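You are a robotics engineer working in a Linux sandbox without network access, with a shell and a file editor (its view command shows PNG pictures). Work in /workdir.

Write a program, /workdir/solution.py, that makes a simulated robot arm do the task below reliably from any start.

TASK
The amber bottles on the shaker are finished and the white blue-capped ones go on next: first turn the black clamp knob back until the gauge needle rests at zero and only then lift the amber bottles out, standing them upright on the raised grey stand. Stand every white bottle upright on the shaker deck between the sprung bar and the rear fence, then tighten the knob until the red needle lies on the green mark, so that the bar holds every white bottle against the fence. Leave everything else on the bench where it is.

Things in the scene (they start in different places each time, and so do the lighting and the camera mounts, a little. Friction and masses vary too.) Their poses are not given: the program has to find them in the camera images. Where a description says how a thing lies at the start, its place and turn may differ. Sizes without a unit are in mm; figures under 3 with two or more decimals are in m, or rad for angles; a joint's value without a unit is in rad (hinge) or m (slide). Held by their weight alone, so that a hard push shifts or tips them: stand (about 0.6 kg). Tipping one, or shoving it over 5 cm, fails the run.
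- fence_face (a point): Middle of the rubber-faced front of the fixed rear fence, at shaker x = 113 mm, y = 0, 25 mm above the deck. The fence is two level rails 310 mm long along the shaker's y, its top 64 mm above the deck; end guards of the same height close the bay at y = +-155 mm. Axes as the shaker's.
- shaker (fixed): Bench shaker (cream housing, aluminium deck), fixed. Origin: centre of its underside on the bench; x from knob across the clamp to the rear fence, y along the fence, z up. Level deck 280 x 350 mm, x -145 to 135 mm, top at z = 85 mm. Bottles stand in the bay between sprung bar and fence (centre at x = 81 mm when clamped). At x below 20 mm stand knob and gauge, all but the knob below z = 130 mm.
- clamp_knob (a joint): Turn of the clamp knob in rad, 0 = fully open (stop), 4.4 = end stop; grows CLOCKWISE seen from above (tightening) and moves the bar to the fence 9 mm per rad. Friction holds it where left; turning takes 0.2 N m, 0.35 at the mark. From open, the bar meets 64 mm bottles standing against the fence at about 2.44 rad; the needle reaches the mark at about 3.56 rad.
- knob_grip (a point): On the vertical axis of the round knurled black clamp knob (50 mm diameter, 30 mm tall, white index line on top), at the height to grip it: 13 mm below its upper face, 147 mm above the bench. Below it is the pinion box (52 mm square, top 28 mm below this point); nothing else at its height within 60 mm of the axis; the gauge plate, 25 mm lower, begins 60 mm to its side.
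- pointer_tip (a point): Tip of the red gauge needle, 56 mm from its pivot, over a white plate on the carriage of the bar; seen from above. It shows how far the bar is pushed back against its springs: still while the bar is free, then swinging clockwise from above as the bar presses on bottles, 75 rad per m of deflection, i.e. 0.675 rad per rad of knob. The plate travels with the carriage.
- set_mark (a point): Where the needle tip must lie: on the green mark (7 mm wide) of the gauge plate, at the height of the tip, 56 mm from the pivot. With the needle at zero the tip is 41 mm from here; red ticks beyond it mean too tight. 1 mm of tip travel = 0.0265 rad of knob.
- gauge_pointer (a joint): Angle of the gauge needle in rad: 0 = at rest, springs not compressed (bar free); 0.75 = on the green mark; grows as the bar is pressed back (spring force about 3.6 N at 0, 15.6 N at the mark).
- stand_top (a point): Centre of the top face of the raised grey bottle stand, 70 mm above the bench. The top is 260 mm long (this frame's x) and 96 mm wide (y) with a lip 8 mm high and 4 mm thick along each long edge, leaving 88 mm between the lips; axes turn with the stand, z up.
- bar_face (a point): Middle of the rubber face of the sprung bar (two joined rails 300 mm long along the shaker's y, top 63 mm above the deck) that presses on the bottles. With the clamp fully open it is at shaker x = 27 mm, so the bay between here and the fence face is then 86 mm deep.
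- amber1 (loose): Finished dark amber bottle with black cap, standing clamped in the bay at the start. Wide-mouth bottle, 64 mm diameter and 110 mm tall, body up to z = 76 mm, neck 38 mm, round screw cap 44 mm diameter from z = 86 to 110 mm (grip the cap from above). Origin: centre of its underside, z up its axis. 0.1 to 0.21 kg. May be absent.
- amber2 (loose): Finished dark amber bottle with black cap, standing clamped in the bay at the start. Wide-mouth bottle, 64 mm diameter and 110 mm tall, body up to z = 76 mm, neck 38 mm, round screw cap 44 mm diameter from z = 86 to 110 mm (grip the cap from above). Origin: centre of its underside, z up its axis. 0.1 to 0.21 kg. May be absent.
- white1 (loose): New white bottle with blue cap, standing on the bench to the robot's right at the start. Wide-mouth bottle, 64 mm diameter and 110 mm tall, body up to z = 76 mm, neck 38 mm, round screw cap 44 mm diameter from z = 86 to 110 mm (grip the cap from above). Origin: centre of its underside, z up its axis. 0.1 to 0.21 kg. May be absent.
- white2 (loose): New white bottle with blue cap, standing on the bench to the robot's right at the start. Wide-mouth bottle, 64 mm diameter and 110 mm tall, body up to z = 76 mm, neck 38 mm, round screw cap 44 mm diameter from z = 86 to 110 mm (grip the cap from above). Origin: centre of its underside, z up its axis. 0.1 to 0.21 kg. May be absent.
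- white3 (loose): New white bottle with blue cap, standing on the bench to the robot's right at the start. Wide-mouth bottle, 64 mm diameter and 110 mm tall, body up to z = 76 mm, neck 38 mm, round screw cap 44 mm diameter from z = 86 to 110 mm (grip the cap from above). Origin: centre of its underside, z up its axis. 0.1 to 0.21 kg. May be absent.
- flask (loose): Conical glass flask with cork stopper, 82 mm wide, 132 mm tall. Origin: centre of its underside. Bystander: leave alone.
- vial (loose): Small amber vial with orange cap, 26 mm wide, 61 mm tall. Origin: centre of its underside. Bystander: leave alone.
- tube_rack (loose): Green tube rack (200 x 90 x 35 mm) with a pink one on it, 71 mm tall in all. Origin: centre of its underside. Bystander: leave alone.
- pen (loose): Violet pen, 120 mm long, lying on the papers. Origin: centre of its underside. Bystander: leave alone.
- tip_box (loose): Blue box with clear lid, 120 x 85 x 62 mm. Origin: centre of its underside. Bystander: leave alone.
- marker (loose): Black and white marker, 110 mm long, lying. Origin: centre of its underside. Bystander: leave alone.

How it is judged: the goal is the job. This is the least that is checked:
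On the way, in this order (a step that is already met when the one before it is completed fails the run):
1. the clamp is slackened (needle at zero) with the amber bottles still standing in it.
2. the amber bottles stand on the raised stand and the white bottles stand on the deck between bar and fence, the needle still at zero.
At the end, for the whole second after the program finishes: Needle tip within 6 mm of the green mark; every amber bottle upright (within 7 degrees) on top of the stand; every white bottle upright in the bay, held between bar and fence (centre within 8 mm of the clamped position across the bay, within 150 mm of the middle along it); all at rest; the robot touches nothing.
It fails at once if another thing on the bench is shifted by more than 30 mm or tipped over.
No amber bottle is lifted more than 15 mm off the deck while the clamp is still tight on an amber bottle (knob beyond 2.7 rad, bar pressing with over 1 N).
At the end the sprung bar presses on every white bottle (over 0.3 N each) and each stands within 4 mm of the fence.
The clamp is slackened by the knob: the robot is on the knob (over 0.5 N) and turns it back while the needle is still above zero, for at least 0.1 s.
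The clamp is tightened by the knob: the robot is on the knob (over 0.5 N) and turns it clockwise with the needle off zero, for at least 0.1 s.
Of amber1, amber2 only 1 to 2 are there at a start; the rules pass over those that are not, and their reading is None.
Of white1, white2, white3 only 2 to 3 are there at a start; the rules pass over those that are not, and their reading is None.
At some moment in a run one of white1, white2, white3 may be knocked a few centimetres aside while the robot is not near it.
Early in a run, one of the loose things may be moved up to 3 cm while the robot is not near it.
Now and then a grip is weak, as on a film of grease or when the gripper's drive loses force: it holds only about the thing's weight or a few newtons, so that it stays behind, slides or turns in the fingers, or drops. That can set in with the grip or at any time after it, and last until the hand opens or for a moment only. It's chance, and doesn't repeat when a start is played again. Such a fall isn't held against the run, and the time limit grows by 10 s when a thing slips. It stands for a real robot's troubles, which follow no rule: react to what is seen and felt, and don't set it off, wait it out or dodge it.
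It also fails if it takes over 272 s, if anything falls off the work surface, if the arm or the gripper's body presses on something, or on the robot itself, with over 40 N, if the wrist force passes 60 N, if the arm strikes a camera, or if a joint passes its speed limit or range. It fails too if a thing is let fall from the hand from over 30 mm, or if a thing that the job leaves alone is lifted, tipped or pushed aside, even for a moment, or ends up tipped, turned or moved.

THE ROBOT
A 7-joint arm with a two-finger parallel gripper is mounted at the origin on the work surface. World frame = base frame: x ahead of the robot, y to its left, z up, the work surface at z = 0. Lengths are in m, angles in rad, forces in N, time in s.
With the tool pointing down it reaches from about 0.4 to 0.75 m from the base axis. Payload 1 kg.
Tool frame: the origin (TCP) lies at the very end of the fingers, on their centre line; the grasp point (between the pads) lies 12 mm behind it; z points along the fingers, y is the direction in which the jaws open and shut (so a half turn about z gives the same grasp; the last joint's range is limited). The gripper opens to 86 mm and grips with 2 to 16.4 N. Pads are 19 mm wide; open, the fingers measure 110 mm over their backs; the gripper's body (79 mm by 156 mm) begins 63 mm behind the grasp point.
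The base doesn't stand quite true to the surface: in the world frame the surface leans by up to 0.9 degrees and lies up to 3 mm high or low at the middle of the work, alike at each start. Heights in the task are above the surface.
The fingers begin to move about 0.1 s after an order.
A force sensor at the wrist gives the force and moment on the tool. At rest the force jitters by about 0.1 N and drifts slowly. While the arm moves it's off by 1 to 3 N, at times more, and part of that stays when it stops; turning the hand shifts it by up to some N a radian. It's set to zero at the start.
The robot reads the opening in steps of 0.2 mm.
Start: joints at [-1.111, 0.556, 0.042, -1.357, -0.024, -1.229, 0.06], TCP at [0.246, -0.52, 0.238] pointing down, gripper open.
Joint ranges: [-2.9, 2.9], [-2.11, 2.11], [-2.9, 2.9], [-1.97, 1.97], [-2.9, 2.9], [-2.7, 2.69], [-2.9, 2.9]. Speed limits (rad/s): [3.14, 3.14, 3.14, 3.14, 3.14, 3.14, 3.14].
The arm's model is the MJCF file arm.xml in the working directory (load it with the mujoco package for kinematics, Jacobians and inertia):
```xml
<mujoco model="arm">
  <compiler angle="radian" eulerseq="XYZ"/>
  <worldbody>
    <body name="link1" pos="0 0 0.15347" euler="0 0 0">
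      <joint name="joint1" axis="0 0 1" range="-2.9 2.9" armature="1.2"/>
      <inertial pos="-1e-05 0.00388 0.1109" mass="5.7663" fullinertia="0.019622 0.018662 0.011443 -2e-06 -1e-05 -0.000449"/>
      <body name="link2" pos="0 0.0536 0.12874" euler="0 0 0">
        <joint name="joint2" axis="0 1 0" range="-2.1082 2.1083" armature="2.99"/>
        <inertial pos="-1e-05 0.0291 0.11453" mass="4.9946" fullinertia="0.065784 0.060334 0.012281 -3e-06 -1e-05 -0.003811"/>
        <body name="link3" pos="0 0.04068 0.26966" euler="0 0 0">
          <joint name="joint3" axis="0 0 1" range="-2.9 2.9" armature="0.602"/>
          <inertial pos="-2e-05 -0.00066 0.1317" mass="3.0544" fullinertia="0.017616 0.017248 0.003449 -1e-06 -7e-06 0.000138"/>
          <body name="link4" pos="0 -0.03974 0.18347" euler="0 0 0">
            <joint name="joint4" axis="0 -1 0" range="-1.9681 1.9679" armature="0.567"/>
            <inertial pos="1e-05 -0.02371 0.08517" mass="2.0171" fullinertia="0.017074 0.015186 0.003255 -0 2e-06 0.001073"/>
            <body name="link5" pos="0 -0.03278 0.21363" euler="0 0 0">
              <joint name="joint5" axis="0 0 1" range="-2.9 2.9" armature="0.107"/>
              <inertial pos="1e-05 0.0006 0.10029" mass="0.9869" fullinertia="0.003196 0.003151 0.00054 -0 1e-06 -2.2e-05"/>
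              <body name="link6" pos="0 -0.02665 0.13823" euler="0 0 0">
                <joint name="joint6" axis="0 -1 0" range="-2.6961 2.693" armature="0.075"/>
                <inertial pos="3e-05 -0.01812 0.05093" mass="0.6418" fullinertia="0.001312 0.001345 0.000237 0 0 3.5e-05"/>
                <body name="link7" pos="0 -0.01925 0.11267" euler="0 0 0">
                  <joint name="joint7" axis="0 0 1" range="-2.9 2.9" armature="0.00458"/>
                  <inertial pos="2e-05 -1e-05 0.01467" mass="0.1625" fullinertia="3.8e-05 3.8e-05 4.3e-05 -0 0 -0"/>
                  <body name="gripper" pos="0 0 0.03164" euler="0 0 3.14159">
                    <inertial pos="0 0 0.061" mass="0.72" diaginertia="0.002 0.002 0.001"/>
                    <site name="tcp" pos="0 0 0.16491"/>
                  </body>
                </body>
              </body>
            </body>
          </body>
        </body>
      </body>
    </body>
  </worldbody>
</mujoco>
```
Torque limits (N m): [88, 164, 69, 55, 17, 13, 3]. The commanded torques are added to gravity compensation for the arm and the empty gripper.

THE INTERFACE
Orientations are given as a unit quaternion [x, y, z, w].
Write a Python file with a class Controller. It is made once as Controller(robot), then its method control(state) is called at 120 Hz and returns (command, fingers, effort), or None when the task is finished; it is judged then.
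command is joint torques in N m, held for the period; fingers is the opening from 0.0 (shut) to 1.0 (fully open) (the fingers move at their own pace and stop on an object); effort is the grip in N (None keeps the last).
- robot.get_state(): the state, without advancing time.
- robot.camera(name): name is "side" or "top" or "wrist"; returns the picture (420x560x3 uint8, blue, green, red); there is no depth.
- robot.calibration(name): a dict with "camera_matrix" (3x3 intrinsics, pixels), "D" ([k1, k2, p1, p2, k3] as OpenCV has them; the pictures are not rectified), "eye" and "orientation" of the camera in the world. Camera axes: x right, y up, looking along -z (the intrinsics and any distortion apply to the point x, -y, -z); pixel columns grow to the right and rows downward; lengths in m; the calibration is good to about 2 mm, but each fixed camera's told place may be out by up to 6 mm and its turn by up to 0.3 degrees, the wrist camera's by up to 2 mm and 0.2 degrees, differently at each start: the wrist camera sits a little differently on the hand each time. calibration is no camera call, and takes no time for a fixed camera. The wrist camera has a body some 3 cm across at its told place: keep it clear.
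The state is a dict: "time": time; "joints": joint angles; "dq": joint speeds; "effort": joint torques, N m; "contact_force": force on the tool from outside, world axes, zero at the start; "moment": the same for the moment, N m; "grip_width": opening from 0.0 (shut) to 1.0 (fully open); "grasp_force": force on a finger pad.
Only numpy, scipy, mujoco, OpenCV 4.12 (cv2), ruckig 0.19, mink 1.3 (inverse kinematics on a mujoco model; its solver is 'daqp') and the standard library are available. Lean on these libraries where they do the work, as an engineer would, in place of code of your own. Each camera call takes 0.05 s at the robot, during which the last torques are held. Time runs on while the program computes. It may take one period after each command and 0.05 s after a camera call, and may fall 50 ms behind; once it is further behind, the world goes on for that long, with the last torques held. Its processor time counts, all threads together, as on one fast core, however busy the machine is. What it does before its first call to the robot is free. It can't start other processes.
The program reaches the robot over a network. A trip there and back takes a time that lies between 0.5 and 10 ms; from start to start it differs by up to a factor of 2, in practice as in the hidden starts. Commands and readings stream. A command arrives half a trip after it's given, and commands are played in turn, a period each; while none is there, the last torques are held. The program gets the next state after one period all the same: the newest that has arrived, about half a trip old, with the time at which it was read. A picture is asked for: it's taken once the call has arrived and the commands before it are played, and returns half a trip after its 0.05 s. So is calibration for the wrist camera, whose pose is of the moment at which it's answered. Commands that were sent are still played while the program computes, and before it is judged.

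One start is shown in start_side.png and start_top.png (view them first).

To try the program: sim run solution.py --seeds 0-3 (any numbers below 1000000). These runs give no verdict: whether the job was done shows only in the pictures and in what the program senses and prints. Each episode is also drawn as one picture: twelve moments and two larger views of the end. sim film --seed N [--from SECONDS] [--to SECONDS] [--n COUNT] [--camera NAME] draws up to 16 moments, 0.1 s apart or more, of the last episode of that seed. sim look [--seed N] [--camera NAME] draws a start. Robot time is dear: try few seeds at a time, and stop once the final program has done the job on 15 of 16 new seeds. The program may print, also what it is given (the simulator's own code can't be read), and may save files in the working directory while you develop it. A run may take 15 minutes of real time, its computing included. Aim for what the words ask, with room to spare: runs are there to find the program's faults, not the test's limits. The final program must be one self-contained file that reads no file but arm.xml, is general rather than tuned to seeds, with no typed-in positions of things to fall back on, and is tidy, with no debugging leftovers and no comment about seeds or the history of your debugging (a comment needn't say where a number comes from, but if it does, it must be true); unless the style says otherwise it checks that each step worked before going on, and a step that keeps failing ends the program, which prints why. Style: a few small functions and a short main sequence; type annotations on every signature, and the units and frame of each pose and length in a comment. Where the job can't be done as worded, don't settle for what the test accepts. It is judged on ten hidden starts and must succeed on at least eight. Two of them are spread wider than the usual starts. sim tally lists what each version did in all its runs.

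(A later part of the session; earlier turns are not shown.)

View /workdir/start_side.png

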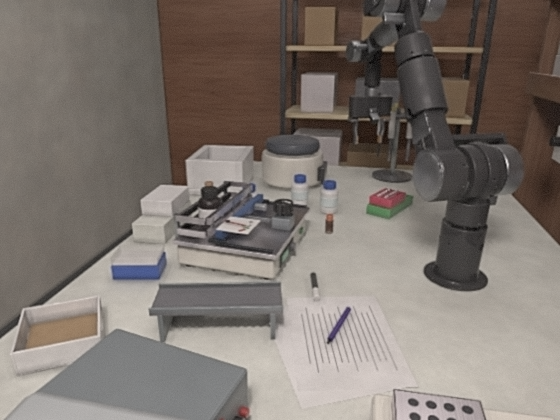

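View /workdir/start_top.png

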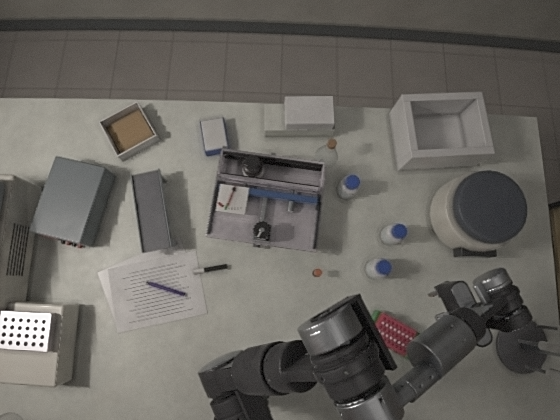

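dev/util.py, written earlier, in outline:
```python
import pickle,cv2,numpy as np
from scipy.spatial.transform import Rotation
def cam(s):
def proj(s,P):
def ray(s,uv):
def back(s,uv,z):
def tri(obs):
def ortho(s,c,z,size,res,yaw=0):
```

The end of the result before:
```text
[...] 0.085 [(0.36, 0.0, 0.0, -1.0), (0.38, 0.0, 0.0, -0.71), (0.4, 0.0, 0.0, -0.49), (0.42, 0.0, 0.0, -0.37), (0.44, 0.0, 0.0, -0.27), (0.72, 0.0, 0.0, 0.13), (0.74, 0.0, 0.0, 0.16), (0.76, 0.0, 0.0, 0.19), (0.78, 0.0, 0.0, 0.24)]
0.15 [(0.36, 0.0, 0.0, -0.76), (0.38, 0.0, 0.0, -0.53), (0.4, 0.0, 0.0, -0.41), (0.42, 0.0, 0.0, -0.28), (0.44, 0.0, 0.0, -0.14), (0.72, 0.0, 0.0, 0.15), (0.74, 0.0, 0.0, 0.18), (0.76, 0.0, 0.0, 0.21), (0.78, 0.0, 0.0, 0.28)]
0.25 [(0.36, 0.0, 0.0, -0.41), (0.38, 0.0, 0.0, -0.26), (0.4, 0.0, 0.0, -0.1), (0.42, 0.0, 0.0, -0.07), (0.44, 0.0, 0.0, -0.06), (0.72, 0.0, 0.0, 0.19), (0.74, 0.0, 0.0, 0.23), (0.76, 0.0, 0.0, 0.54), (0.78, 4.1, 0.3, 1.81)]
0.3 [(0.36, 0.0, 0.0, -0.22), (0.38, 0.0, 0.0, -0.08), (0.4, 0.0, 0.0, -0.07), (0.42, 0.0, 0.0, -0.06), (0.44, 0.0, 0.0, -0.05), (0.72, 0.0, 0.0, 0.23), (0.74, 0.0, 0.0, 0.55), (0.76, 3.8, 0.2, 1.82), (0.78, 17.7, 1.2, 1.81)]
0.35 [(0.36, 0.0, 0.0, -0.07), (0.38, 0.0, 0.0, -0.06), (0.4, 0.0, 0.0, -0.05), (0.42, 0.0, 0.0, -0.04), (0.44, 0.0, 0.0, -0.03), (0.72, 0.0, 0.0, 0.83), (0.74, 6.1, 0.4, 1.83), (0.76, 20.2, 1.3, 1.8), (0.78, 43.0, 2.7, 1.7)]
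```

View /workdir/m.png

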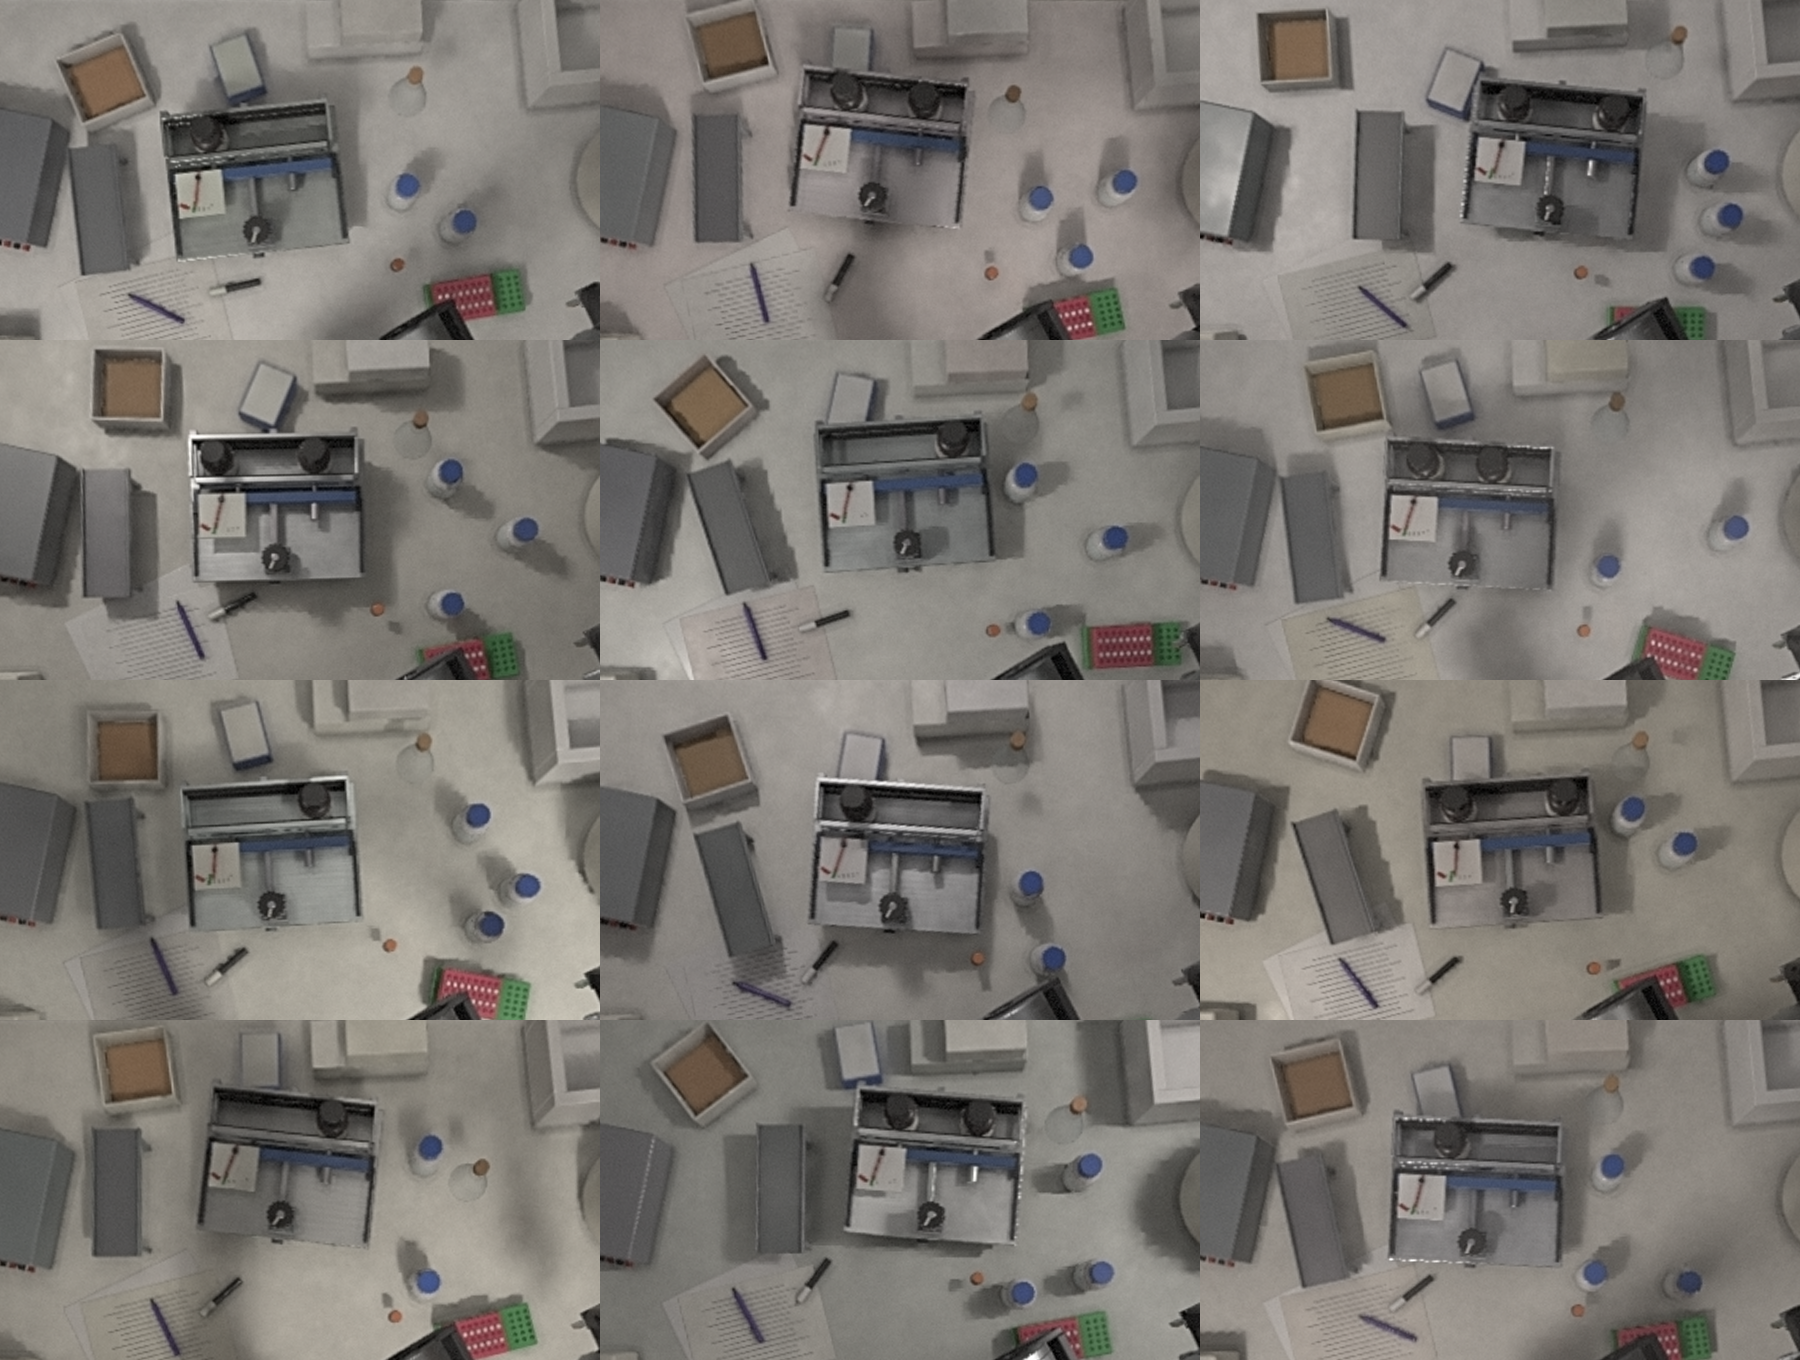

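```bash
cd /workdir/dev; cat > vis.py <<'E'
from util import *
from dataclasses import dataclass
def rot(a): return np.array([[np.cos(a),-np.sin(a)],[np.sin(a),np.cos(a)]])
def plan(s,c,half,step):
    n=int(round(half/step)); g=np.arange(-n,n+1)*step
    X,Y=np.meshgrid(g,g,indexing='ij')
    uv=proj(s,np.stack([X+c[0],Y+c[1],X*0+c[2]],-1)).astype(np.float32)
    return cv2.remap(s['im'],uv,None,cv2.INTER_LINEAR,borderMode=cv2.BORDER_REPLICATE).astype(np.float32)
def blue(im):
    b,g,r=cv2.split(im); return np.clip(((b-r)/(b+r+20)-0.08)/0.1,0,1)
def dark(im): return np.clip((105-im.max(2))/25,0,1)*(1-blue(im))
def grey(im):
    v=im.mean(2); return np.clip((0.95-v/np.percentile(v,70))/0.15,0,1)
def field(im,paint):
    l=np.log(cv2.GaussianBlur(im,(0,0),0.8)+15)
    g=cv2.Sobel(l,-1,0,1,scale=1/8)+1j*cv2.Sobel(l,-1,1,0,scale=1/8)
    o=(g*g).mean(2); p=(abs(g)**2).mean(2)
    o=o/(p+0.03*np.sqrt(p)+0.015**2)
    return np.dstack([o.real,o.imag,paint(im)]).astype(np.float32)
def template(size,yaw,step):
    n=int(np.hypot(*size)/2/step if len(size)==2 else size[0]/2/step)+3; g=np.arange(-n,n+1)*step
    P=np.stack(np.meshgrid(g,g,indexing='ij'),-1)@rot(yaw)
    d=(np.linalg.norm(P,axis=2)-size[0]/2 if len(size)==1 else (abs(P)-np.array(size)/2).max(2))/step
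    gx,gy=np.gradient(d); w=np.exp(-d*d/1.0); o=(gx+1j*gy)**2*w/w.sum(); f=(d<-1)/(d<-1).sum()
    return np.dstack([o.real,o.imag,f]).astype(np.float32)
def find(views,size,paint,c,reach,step,yaws=(0,),zs=None):
    best=(-9,)
    T=[template(size,y,step) for y in yaws]; n=len(T[0])//2; m=int(round(reach/step))
    for z in (zs if zs is not None else [c[2]]):
        F=np.mean([field(plan(v,[c[0],c[1],z],(n+m)*step,step),paint) for v in views],0)
        for y,t in zip(yaws,T):
            S=cv2.matchTemplate(F,t,cv2.TM_CCORR); i,j=np.unravel_index(S.argmax(),S.shape)
            if S[i,j]>best[0]: best=(float(S[i,j]),np.array([c[0]+(i-m)*step,c[1]+(j-m)*step,z]),y,S)
    return best
def draw(s,im,c,size,yaw,k=1):
    P=np.array([[np.cos(a),np.sin(a)] for a in np.linspace(0,6.283,40)])*size[0]/2 if len(size)==1 else np.array([[1,1],[1,-1],[-1,-1],[-1,1]])*size/2
    P=np.c_[P@rot(yaw).T,np.zeros(len(P))]+c
    cv2.polylines(im,[(((proj(s,P)+.5)*k-.5)*16).astype(np.int32)],True,(0,255,255),1,cv2.LINE_AA,4)
E
python -c "
from vis import *
import glob,os,time
fs=sorted(glob.glob('tops/*.pkl'),key=os.path.getmtime);ims=[]
for f in fs:
    s=pickle.load(open(f,'rb'));t=time.process_time();im=s['im'].copy()
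    b=find([s],(0.02,0.212),blue,[0.55,0,0.12],0.25,0.004,np.arange(-0.6,0.6,0.04));draw(s,im,b[1],(0.02,0.212),b[2])
    c=b[1][:2]+rot(b[2])@[-0.03,0.40]
    st=find([s],(0.26,0.096),grey,[*c,0.075],0.17,0.004,np.arange(-1.57,1.57,0.05));draw(s,im,st[1],(0.26,0.096),st[2])
    c=b[1][:2]+rot(b[2])@[-0.135,0.044]
    k=find([s],(0.052,),dark,[*c,0.16],0.03,0.002);draw(s,im,k[1],(0.052,),0)
    w=find([s],(0.044,),blue,[0.5,-0.35,0.11],0.25,0.003);draw(s,im,w[1],(0.044,),0)
    print(round(b[0],2),b[1],round(b[2],2),'|',round(st[0],2),st[1],round(st[2],2),'|',round(k[0],2),(k[1]-b[1])[:2]@rot(b[2]),round(w[0],2),round(time.process_time()-t,2))
    ims.append(im[90:330,60:460])
cv2.imwrite('../m.png',np.vstack([np.hstack(ims[i:i+4]) for i in (0,4,8)]))
sh,L=pickle.load(open('e1_298146.pkl','rb'))
for vs in ((4,5),(6,7),(3,4),(4,5,6,7)):
    k=find([sh[i] for i in vs],(0.05,),dark,[0.46,0,0.16],0.02,0.0005,zs=np.arange(0.15,0.18,0.001));print(vs,k[:2])
for vs in ((3,5),(6,7),(5,6),(3,6)):
    k=find([sh[i] for i in vs],(0.044,),dark,[0.65,-0.13,0.195],0.04,0.001,zs=np.arange(0.16,0.22,0.001));print(vs,k[:2])
for i in (3,4,5,6):
    b=find([sh[i]],(0.02,0.212),blue,[0.58,-0.05,0.124],0.03,0.001,np.arange(-0.2,0,0.004));print(b[:3])
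for i in (8,9):
    b=find([sh[i]],(0.26,0.096),grey,[0.53,0.32,0.08],0.04,0.001,np.arange(0,0.4,0.005));print(b[:3])
"
```

View /workdir/m.png

```text
1.51 [0.546 0.044 0.12 ] 0.12 | 1.47 [0.4723 0.4135 0.075 ] 0.08 | 1.42 [-0.1204  0.0483] 1.73 2.51
1.4 [ 0.602 -0.012  0.12 ] -0.08 | 1.68 [0.5361 0.3731 0.075 ] 0.03 | 1.52 [-0.1194  0.0493] 1.72 2.43
1.33 [ 0.578 -0.156  0.12 ] -0.12 | 1.64 [0.5441 0.2487 0.075 ] -0.02 | 1.46 [-0.1231  0.0454] 1.75 2.18
1.52 [ 0.57  -0.004  0.12 ] 0.0 | 1.57 [0.508 0.396 0.075] 0.03 | 1.42 [-0.125  0.046] 1.74 2.28
1.4 [ 0.598 -0.056  0.12 ] 0.04 | 1.57 [0.516  0.3505 0.075 ] 0.33 | 1.41 [-0.1229  0.0455] 1.74 2.22
0.99 [0.554 0.012 0.12 ] -0.04 | 1.51 [0.496  0.3849 0.075 ] 0.13 | 1.41 [-0.1212  0.0486] 1.56 2.14
1.32 [0.554 0.012 0.12 ] 0.08 | 1.59 [0.5241 0.3763 0.075 ] 0.08 | 1.5 [-0.1166  0.0485] 1.75 2.17
1.12 [ 0.546 -0.052  0.12 ] -0.04 | 1.63 [0.472  0.3369 0.075 ] 0.28 | 1.43 [-0.1214  0.0546] 1.67 2.18
1.32 [ 0.562 -0.068  0.12 ] 0.08 | 1.65 [0.5001 0.3403 0.075 ] 0.33 | 1.35 [-0.1207  0.0469] 1.72 2.19
1.32 [ 0.602 -0.028  0.12 ] -0.12 | 1.66 [0.5481 0.3727 0.075 ] -0.02 | 1.6 [-0.1191  0.0459] 1.75 2.19
1.26 [ 0.606 -0.12   0.12 ] -0.08 | 1.44 [0.5881 0.1451 0.075 ] 0.03 | 1.51 [-0.1214  0.0491] 1.64 2.23
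1.42 [ 0.558 -0.004  0.12 ] -0.04 | 1.48 [0.492  0.3849 0.075 ] 0.23 | 1.44 [-0.1212  0.0486] 1.7 2.76
(4, 5) (1.1782987117767334, array([ 0.4575, -0.002 ,  0.16  ]))
(6, 7) (1.125213384628296, array([ 0.457, -0.005,  0.155]))
(3, 4) (1.1616191864013672, array([ 0.458 , -0.0015,  0.16  ]))
(4, 5, 6, 7) (1.1113115549087524, array([ 0.458 , -0.0035,  0.159 ]))
(3, 5) (1.3579527139663696, array([ 0.636, -0.138,  0.192]))
(6, 7) (1.3909004926681519, array([ 0.643, -0.15 ,  0.183]))
(5, 6) (1.5201725959777832, array([ 0.637, -0.137,  0.194]))
(3, 6) (1.3914463520050049, array([ 0.634, -0.13 ,  0.201]))
(1.5294170379638672, array([ 0.575, -0.063,  0.124]), np.float64(-0.11599999999999994))
(1.5147178173065186, array([ 0.576, -0.062,  0.124]), np.float64(-0.11999999999999994))
(1.5790228843688965, array([ 0.577, -0.064,  0.124]), np.float64(-0.11599999999999994))
(1.5928676128387451, array([ 0.573, -0.064,  0.124]), np.float64(-0.11599999999999994))
(1.5107721090316772, array([0.538, 0.346, 0.08 ]), np.float64(0.245))
(1.5435116291046143, array([0.536, 0.344, 0.08 ]), np.float64(0.245))
```

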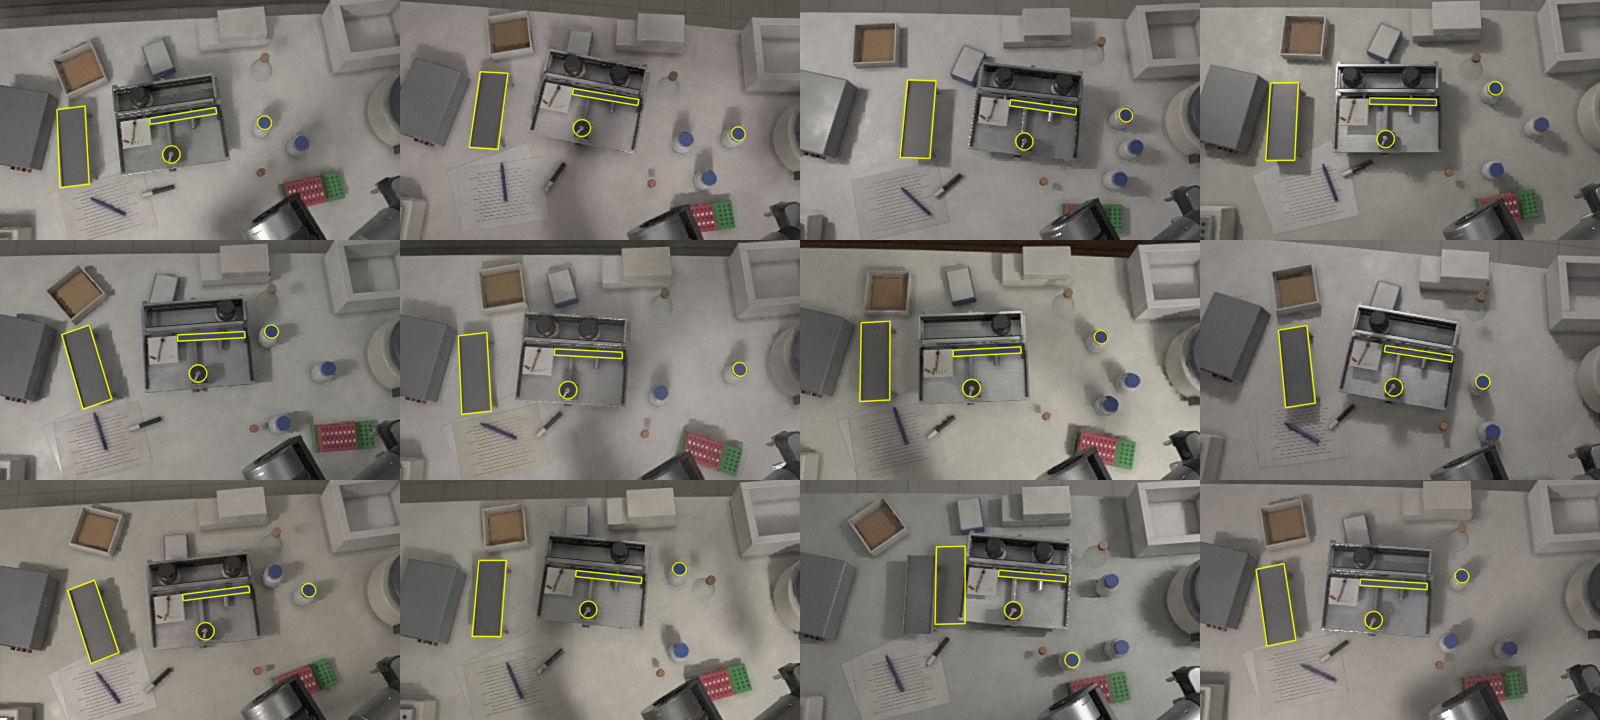

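```bash
cd /workdir/dev; cat > gains.py <<'E'
from util import *
import mujoco
from scipy.linalg import expm
m=mujoco.MjModel.from_xml_path('../arm.xml');d=mujoco.MjData(m)
def MM(q):
    d.qpos[:]=q;mujoco.mj_forward(m,d);M=np.zeros((7,7))
    for i in range(7): mujoco.mj_mulM(m,d,M[i],np.eye(7)[i])
    return M
def zeta(M,KP,KD,nd,h=1/360):
    A=np.block([[np.eye(7),h*np.eye(7)],[np.zeros((7,7)),np.eye(7)]]);B=np.vstack([h*h/2*np.linalg.inv(M),h*np.linalg.inv(M)])
    n=14+7*nd;S=np.zeros((n,n));S[:14,:14]=A;S[:14,-7:]=B;S[14:21,:14]=-np.hstack([KP,KD]);S[21:,14:-7]=np.eye(7*nd-7)
    z=np.linalg.eigvals(S);z=z[abs(z)>0.5];s=np.log(z.astype(complex))/h;k=np.argmin(-s.real/abs(s));return round(float(-s[k].real/abs(s[k])),2),round(abs(s[k].imag)/6.28,1)
for name,kp,kd in [('old',[1500,2200,900,800,120,90,8.],[90,130,45,45,5,3.6,0.2]),('a',[900,1800,400,450,60,60,4],[60,130,24,28,3.4,3.2,0.15]),('b',[700,1500,300,350,45,45,3],[55,120,20,24,3,2.8,0.14])]:
    for q in ([0,.3,0,-1.6,0,-1.2,0],[0,.9,0,-.8,0,-1.4,0],[0,.6,-.8,-1.9,.6,-.8,0]):
        M=MM(q);print(name,[zeta(M,np.diag(kp),np.diag(kd),nd) for nd in (5,7,9)])
for a,b in ((300,24),(400,26),(500,28)):
    print(a,b,[zeta(M,M*a,M*b,nd) for nd in (5,7,9)])
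E
python gains.py
cd ..; for s in $(seq 13 44); do sim look --seed $s --camera top; done | tail -1
```

```text
old [(0.11, np.float64(7.5)), (-0.08, np.float64(10.6)), (-0.2, np.float64(9.0))]
old [(0.11, np.float64(7.5)), (-0.07, np.float64(7.3)), (-0.19, np.float64(6.7))]
old [(0.11, np.float64(7.5)), (-0.07, np.float64(7.3)), (-0.19, np.float64(6.7))]
a [(0.2, np.float64(146.5)), (0.14, np.float64(155.7)), (0.01, np.float64(5.4))]
a [(0.2, np.float64(146.5)), (0.14, np.float64(155.7)), (0.01, np.float64(5.4))]
a [(0.2, np.float64(146.5)), (0.14, np.float64(155.7)), (0.01, np.float64(5.4))]
b [(0.2, np.float64(146.5)), (0.14, np.float64(155.7)), (0.11, np.float64(7.0))]
b [(0.21, np.float64(146.5)), (0.15, np.float64(155.7)), (0.11, np.float64(161.0))]
b [(0.21, np.float64(146.4)), (0.15, np.float64(155.7)), (0.11, np.float64(161.0))]
300 24 [(0.24, np.float64(146.4)), (0.17, np.float64(155.7)), (0.13, np.float64(160.9))]
400 26 [(0.23, np.float64(146.4)), (0.16, np.float64(155.7)), (0.12, np.float64(160.9))]
500 28 [(0.23, np.float64(146.4)), (0.16, np.float64(155.7)), (0.12, np.float64(160.9))]
picture: /workdir/pics/look_40.png
```

```bash
cd /workdir/dev; cat >> vis.py <<'E'
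def template(size,yaw,step):
    n=int(np.hypot(*size)/2/step if len(size)==2 else size[0]/2/step)+6; g=np.arange(-n,n+1)*step
    P=np.stack(np.meshgrid(g,g,indexing='ij'),-1)@rot(yaw)
    if len(size)==1: d=(np.linalg.norm(P,axis=2)-size[0]/2)/step; w=1
    else:
        D=(abs(P)-np.array(size)/2)/step; d=D.max(2); w=np.sqrt(np.array(size))[D.argmax(2)]
    gx,gy=np.gradient(d); w=w*np.exp(-d*d/1.0); o=(gx+1j*gy)**2*w/w.sum()
    i=d<-1; r=(d>1)&(d<5); f=i/i.sum()-0.5*r/r.sum()
    return np.dstack([o.real,o.imag,f]).astype(np.float32)
def grey(im):
    v=im.mean(2); return np.clip((1-v/np.percentile(v,70))/0.4,0,1)
E
cat > t2.py <<'E'
from vis import *
import glob,os,time
S=[pickle.load(open(f,'rb')) for f in sorted(glob.glob('tops/*.pkl'),key=os.path.getmtime)]
S+=[dict(im=cv2.imread(f'../pics/look_{i}.png'),cal=S[3]['cal']) for i in range(9,41)]
ims=[]
for s in S:
    im=s['im'].copy()
    b=find([s],(0.02,0.212),blue,[0.55,0,0.12],0.25,0.004,np.arange(-0.6,0.6,0.04));draw(s,im,b[1],(0.02,0.212),b[2])
    c=b[1][:2]+rot(b[2])@[-0.03,0.40]
    st=find([s],(0.26,0.096),grey,[*c,0.075],0.17,0.004,np.arange(-1.57,1.57,0.05));draw(s,im,st[1],(0.26,0.096),st[2])
    M=st[3].copy();i,j=np.unravel_index(M.argmax(),M.shape);M[max(i-8,0):i+8,max(j-8,0):j+8]=0
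    print(round(b[0],2),round(b[2],2),'|',round(st[0],2),round(M.max(),2),st[1],round(st[2],2))
    ims.append(cv2.resize(im[90:300,60:400],None,fx=0.75,fy=0.75,interpolation=cv2.INTER_AREA))
ims+=[ims[0]*0]*5
cv2.imwrite('../m.png',np.vstack([np.hstack(ims[i:i+7]) for i in range(0,49,7)]))
E
python t2.py
```

View /workdir/m.png

```text
1.51 0.12 | 1.16 1.03 [0.4723 0.4095 0.075 ] 0.08
1.41 -0.08 | 1.55 1.25 [0.5361 0.3731 0.075 ] 0.03
1.37 -0.08 | 1.35 1.23 [0.5441 0.2491 0.075 ] -0.02
1.46 0.0 | 1.08 0.96 [0.464 0.34  0.075] -0.02
1.42 0.08 | 1.28 1.18 [0.5161 0.3523 0.075 ] 0.28
0.99 -0.04 | 1.21 0.96 [0.496  0.3849 0.075 ] 0.13
1.33 0.08 | 1.26 1.04 [0.5241 0.3763 0.075 ] 0.08
1.13 -0.04 | 1.44 1.19 [0.476  0.3369 0.075 ] 0.28
1.36 0.08 | 1.29 1.18 [0.5001 0.3403 0.075 ] 0.33
1.32 -0.12 | 1.47 1.1 [0.5481 0.3727 0.075 ] -0.02
1.27 -0.08 | 1.03 0.92 [0.5881 0.1451 0.075 ] 0.03
1.42 -0.04 | 1.06 1.0 [0.492  0.3849 0.075 ] 0.23
1.11 -0.04 | 1.18 0.88 [0.504  0.5129 0.075 ] -0.17
1.24 -0.12 | 1.22 0.91 [0.5161 0.3607 0.075 ] 0.18
0.66 -0.08 | 1.19 0.98 [0.5001 0.3691 0.075 ] 0.08
1.4 -0.12 | 1.23 0.83 [0.5361 0.3527 0.075 ] 0.18
1.13 -0.04 | 1.25 1.22 [0.476  0.3849 0.075 ] 0.18
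1.39 0.04 | 1.14 0.98 [0.544  0.3465 0.075 ] 0.23
1.08 -0.08 | 1.43 0.99 [0.5041 0.3451 0.075 ] 0.18
1.4 0.04 | 1.27 1.05 [0.504  0.3505 0.075 ] 0.38
0.76 -0.04 | 1.31 1.07 [0.448  0.4169 0.075 ] 0.33
1.22 0.08 | 1.18 1.12 [0.5201 0.3683 0.075 ] 0.33
1.14 -0.04 | 1.04 0.83 [0.516  0.3889 0.075 ] 0.18
1.33 0.0 | 1.22 0.89 [0.496 0.488 0.075] -0.27
1.02 0.04 | 0.93 0.76 [0.52   0.3545 0.075 ] 0.33
1.22 0.04 | 1.46 1.24 [0.556  0.2585 0.075 ] 0.03
1.03 0.08 | 1.18 1.01 [0.5401 0.2603 0.075 ] 0.03
1.06 -0.04 | 0.91 0.7 [0.484  0.5209 0.075 ] -0.27
1.28 0.0 | 1.12 1.06 [0.452 0.492 0.075] -0.22
1.09 0.08 | 1.09 0.81 [0.5001 0.4283 0.075 ] 0.03
1.4 0.04 | 1.4 1.06 [0.448  0.3385 0.075 ] 0.33
1.44 0.0 | 1.17 1.15 [0.508 0.352 0.075] 0.28
1.49 -0.04 | 1.3 1.06 [0.548  0.3369 0.075 ] 0.18
0.74 0.04 | 1.1 0.95 [0.528  0.2905 0.075 ] 0.33
0.76 0.16 | 1.33 1.11 [0.4327 0.3021 0.075 ] 0.33
0.71 0.0 | 1.18 1.06 [0.572 0.364 0.075] 0.33
1.37 0.12 | 1.42 1.29 [0.4483 0.2975 0.075 ] 0.03
1.33 0.04 | 1.04 0.89 [0.54   0.3905 0.075 ] 0.13
1.16 0.0 | 1.26 1.0 [0.472 0.424 0.075] 0.08
1.13 0.0 | 1.28 1.01 [0.532 0.32  0.075] 0.38
0.49 0.08 | 1.34 1.06 [0.4921 0.3923 0.075 ] 0.18
0.53 0.04 | 1.1 0.83 [0.484  0.3785 0.075 ] 0.28
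1.52 0.08 | 1.31 1.05 [0.5361 0.3483 0.075 ] 0.08
1.52 0.16 | 1.36 1.01 [0.4607 0.5021 0.075 ] -0.22
```

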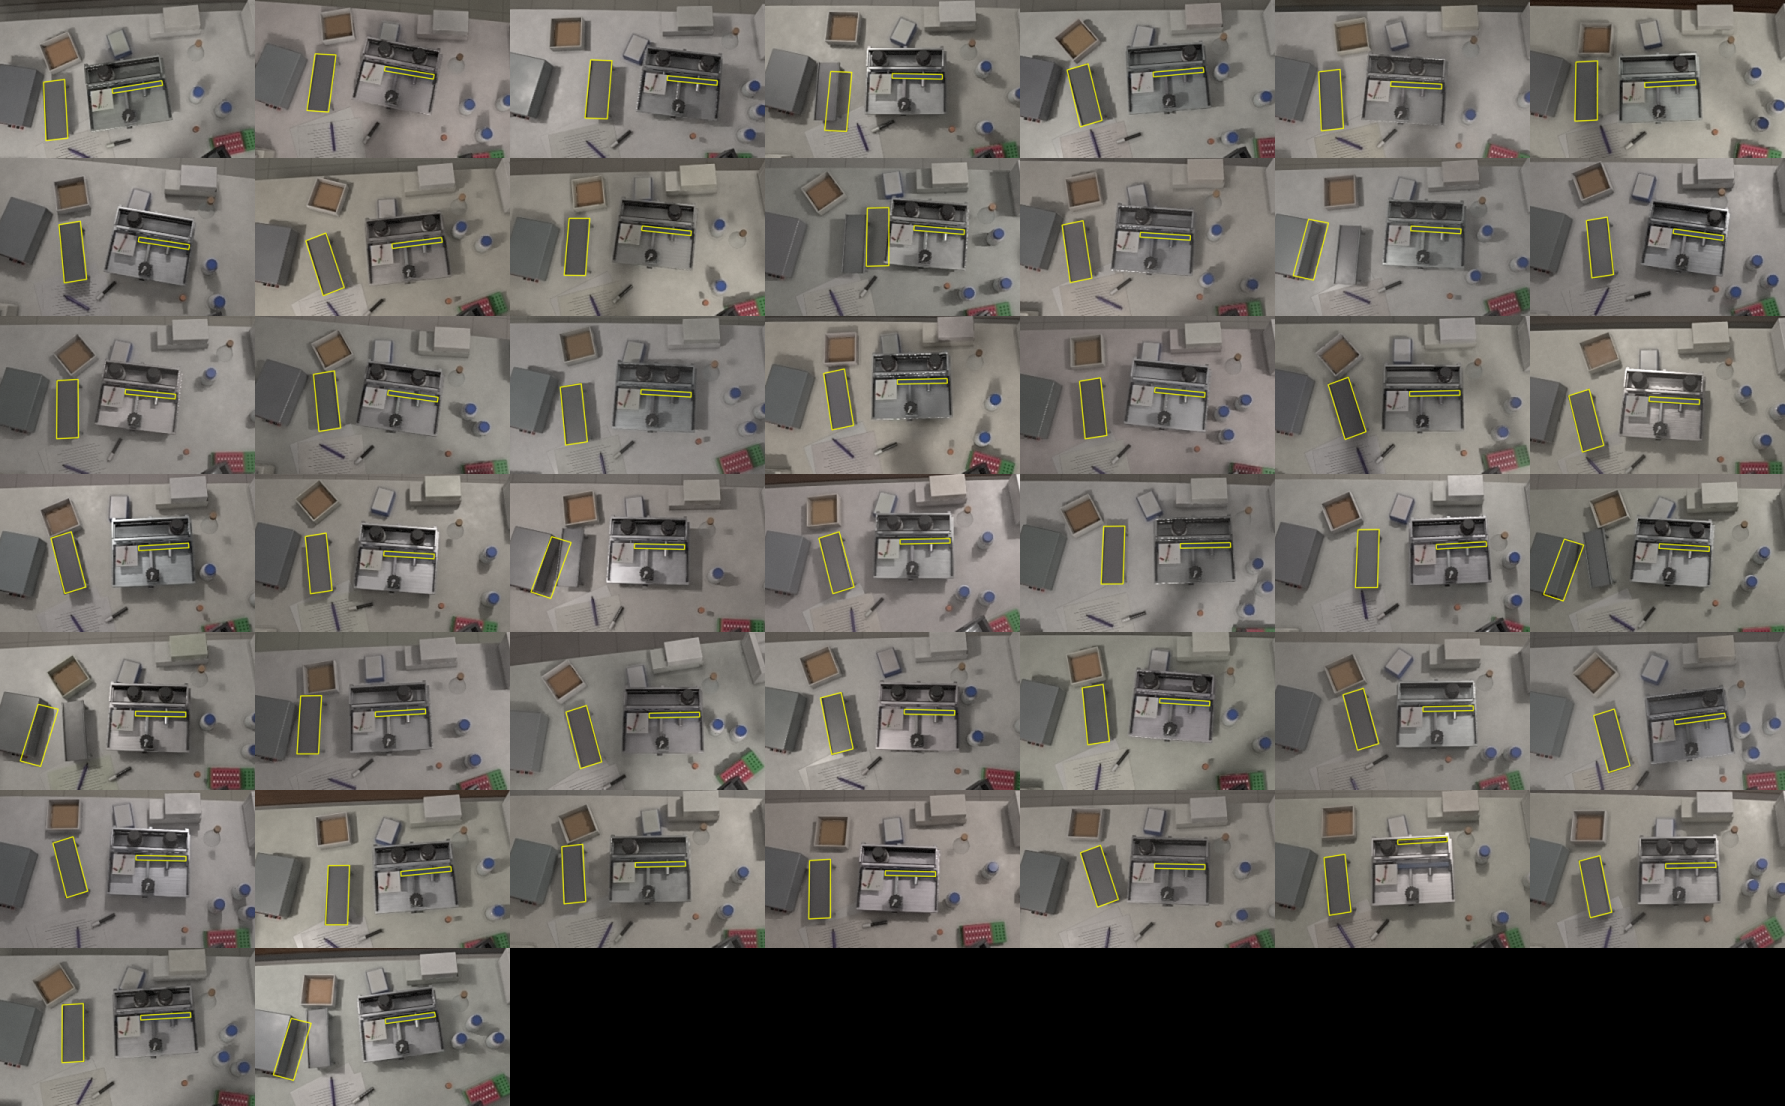

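```bash
cd /workdir/dev; cat > vis.py <<'E'
from util import *
def rot(a): return np.array([[np.cos(a),-np.sin(a)],[np.sin(a),np.cos(a)]])
def plan(s,c,half,step):
    n=int(round(half/step)); g=np.arange(-n,n+1)*step
    X,Y=np.meshgrid(g,g,indexing='ij')
    uv=proj(s,np.stack([X+c[0],Y+c[1],X*0+c[2]],-1)).astype(np.float32)
    return cv2.remap(s['im'],uv,None,cv2.INTER_LINEAR,borderMode=cv2.BORDER_REPLICATE).astype(np.float32)
def blue(im):
    b,g,r=cv2.split(im); return np.clip(((b-r)/(b+r+20)-0.02)/0.1,0,1)
def dark(im): return np.clip((105-im.max(2))/25,0,1)*(1-blue(im))
def grad(im):
    l=np.log(cv2.GaussianBlur(im,(0,0),0.7)+15)
    return cv2.Sobel(l,-1,0,1,scale=1/8)+1j*cv2.Sobel(l,-1,1,0,scale=1/8)
def smooth(im):
    p=(abs(grad(im))**2).mean(2); return 1.5*(1-p/(p+0.02**2))
def field(im,paint):
    g=grad(im); o=(g*g).mean(2); p=(abs(g)**2).mean(2)
    o=o/(p+0.015*np.sqrt(p)+0.015**2)
    return np.dstack([o.real,o.imag,paint(im)]).astype(np.float32)
def template(parts,yaw,step):
    n=int(max(np.hypot(abs(x)+s[0]/2,abs(y)+s[-1]/2) for x,y,s in parts)/step)+3; g=np.arange(-n,n+1)*step
    P0=np.stack(np.meshgrid(g,g,indexing='ij'),-1)@rot(yaw); O=0;W=0
    for k,(x,y,size) in enumerate(parts):
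        P=P0-[x,y]
        if len(size)==1: d=(np.linalg.norm(P,axis=2)-size[0]/2)/step; w=1
        else:
            D=(abs(P)-np.array(size)/2)/step; d=D.max(2); w=np.sqrt(np.array(size)/max(size))[D.argmax(2)]
        gx,gy=np.gradient(d); w=w*np.exp(-d*d/0.7); O=O+(gx+1j*gy)**2*w; W+=w.sum()
        if k==0: f=d<-min(size)/step*0.14
    return np.dstack([O.real/W,O.imag/W,0.5*f/f.sum()]).astype(np.float32)
def find(views,size,paint,c,reach,step,yaws=(0,),zs=None):
    best=(-9,)
    T=[template(size,y,step) for y in yaws]; n=len(T[0])//2; m=int(round(reach/step)); A=0
    for z in (zs if zs is not None else [c[2]]):
        F=np.mean([field(plan(v,[c[0],c[1],z],(n+m)*step,step),paint) for v in views],0)
        for y,t in zip(yaws,T):
            S=cv2.matchTemplate(F,t,cv2.TM_CCORR); i,j=np.unravel_index(S.argmax(),S.shape); A=np.maximum(A,S)
            if S[i,j]>best[0]: best=(float(S[i,j]),np.array([c[0]+(i-m)*step,c[1]+(j-m)*step,z]),y)
    i,j=np.unravel_index(A.argmax(),A.shape);k=int(0.035/step);A[max(i-k,0):i+k,max(j-k,0):j+k]=0
    return best+(A.max(),)
def draw(s,im,c,parts,yaw,k=1):
  for x,y,size in parts:
    P=np.array([[np.cos(a),np.sin(a)] for a in np.linspace(0,6.283,40)])*size[0]/2 if len(size)==1 else np.array([[1,1],[1,-1],[-1,-1],[-1,1]])*size/2
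    P=np.c_[(P+[x,y])@rot(yaw).T,np.zeros(len(P))]+c
    cv2.polylines(im,[(((proj(s,P)+.5)*k-.5)*16).astype(np.int32)],True,(0,255,255),1,cv2.LINE_AA,4)
CAR=[(0,-0.045,(0.02,0.212)),(-0.033,0.105,(0.086,0.09))]
ST=[(0,0,(0.26,0.094))]
E
cat > t2.py <<'E'
from vis import *
import glob,os,time
S=[pickle.load(open(f,'rb')) for f in sorted(glob.glob('tops/*.pkl'),key=os.path.getmtime)]
S+=[dict(im=cv2.imread(f'../pics/look_{i}.png'),cal=S[3]['cal']) for i in range(9,41)]
ims=[]
for s in S:
    im=s['im'].copy()
    b=find([s],CAR,blue,[0.55,0,0.122],0.2,0.003,np.arange(-0.6,0.6,0.04));draw(s,im,b[1],CAR,b[2])
    c=b[1][:2]+rot(b[2])@[-0.03,0.38]
    st=find([s],ST,smooth,[*c,0.075],0.17,0.003,np.arange(-0.8,0.8,0.04));draw(s,im,st[1],ST,st[2])
    print(round(b[0],2),round(b[3],2),round(b[2],2),'|',round(st[0],2),round(st[3],2),st[1],round(st[2],2))
    ims.append(cv2.resize(im[90:300,60:400],None,fx=0.75,fy=0.75,interpolation=cv2.INTER_AREA))
ims+=[ims[0]*0]*5
cv2.imwrite('../m.png',np.vstack([np.hstack(ims[i:i+7]) for i in range(0,49,7)]))
E
python t2.py
```

View /workdir/m.png

```text
1.23 0.8 0.12 | 1.24 1.08 [0.4717 0.4097 0.075 ] 0.12
1.18 0.84 -0.12 | 1.4 1.12 [0.5387 0.3749 0.075 ] 0.0
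1.18 0.77 -0.12 | 1.4 1.03 [0.5417 0.2489 0.075 ] -0.04
1.22 0.83 0.0 | 1.36 1.25 [0.508 0.395 0.075] 0.0
1.19 0.8 0.04 | 1.33 0.98 [0.5168 0.3485 0.075 ] 0.32
1.18 0.77 -0.04 | 1.28 1.11 [0.4962 0.3869 0.075 ] 0.12
1.2 0.81 0.08 | 1.28 1.12 [0.5257 0.3764 0.075 ] 0.12
1.15 0.71 -0.08 | 1.36 1.07 [0.4755 0.3392 0.075 ] 0.28
1.17 0.77 0.08 | 1.42 1.0 [0.4987 0.3374 0.075 ] 0.32
1.22 0.81 -0.12 | 1.42 1.09 [0.5477 0.3749 0.075 ] 0.0
1.16 0.74 -0.08 | 1.25 1.04 [0.5565 0.2432 0.075 ] 0.0
1.22 0.82 -0.04 | 1.25 1.09 [0.4902 0.3839 0.075 ] 0.2
1.11 0.72 -0.04 | 1.3 1.02 [0.4812 0.3449 0.075 ] -0.04
1.25 0.84 -0.12 | 1.35 1.02 [0.5147 0.3599 0.075 ] 0.2
1.05 0.73 -0.12 | 1.25 1.12 [0.5027 0.3719 0.075 ] 0.08
1.18 0.79 -0.12 | 1.3 1.15 [0.5357 0.3539 0.075 ] 0.2
1.13 0.77 -0.04 | 1.39 1.18 [0.4782 0.3839 0.075 ] 0.2
1.24 0.82 0.04 | 1.23 1.08 [0.5408 0.3455 0.075 ] 0.24
1.14 0.81 -0.08 | 1.42 1.07 [0.5055 0.3452 0.075 ] 0.2
1.2 0.87 0.04 | 1.29 0.98 [0.5048 0.3485 0.075 ] 0.36
1.07 0.69 -0.04 | 1.3 1.17 [0.4482 0.4169 0.075 ] 0.36
1.16 0.77 0.08 | 1.27 1.03 [0.5167 0.3674 0.075 ] 0.32
1.15 0.78 -0.08 | 1.26 1.2 [0.5145 0.3872 0.075 ] 0.16
1.09 0.71 0.0 | 1.2 1.2 [0.529 0.575 0.075] -0.2
1.21 0.78 0.0 | 1.21 1.0 [0.523 0.356 0.075] 0.32
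1.23 0.81 0.04 | 1.39 1.17 [0.5558 0.2585 0.075 ] 0.04
1.2 0.76 0.04 | 1.36 0.98 [0.5378 0.2615 0.075 ] 0.04
1.15 0.76 -0.04 | 1.13 1.09 [0.5052 0.5639 0.075 ] -0.2
1.12 0.75 0.0 | 1.3 0.99 [0.475 0.338 0.075] 0.12
1.09 0.78 0.08 | 1.19 1.16 [0.4987 0.4304 0.075 ] 0.04
1.22 0.85 0.0 | 1.39 1.06 [0.448 0.335 0.075] 0.32
1.08 0.76 0.0 | 1.36 1.04 [0.505 0.35  0.075] 0.28
1.17 0.8 -0.08 | 1.33 1.06 [0.5505 0.3362 0.075 ] 0.16
1.08 0.72 0.04 | 1.26 1.03 [0.5288 0.2915 0.075 ] 0.32
1.08 0.76 0.16 | 1.41 1.11 [0.4298 0.3014 0.075 ] 0.36
1.09 0.73 -0.04 | 1.29 1.09 [0.5712 0.3659 0.075 ] 0.32
1.14 0.76 0.08 | 1.42 1.05 [0.4477 0.2984 0.075 ] 0.0
1.23 0.81 0.04 | 1.18 1.15 [0.5468 0.5735 0.075 ] -0.2
1.13 0.81 -0.04 | 1.28 1.17 [0.4722 0.4229 0.075 ] 0.08
1.14 0.77 0.0 | 1.31 0.98 [0.532 0.32  0.075] 0.36
0.74 0.49 0.08 | 1.33 1.19 [0.4897 0.3914 0.075 ] 0.2
0.99 0.65 0.04 | 1.33 1.07 [0.4838 0.3815 0.075 ] 0.28
1.17 0.84 0.08 | 1.34 1.12 [0.5377 0.3464 0.075 ] 0.08
1.2 0.81 0.16 | 1.37 1.05 [0.5108 0.3914 0.075 ] 0.12
```

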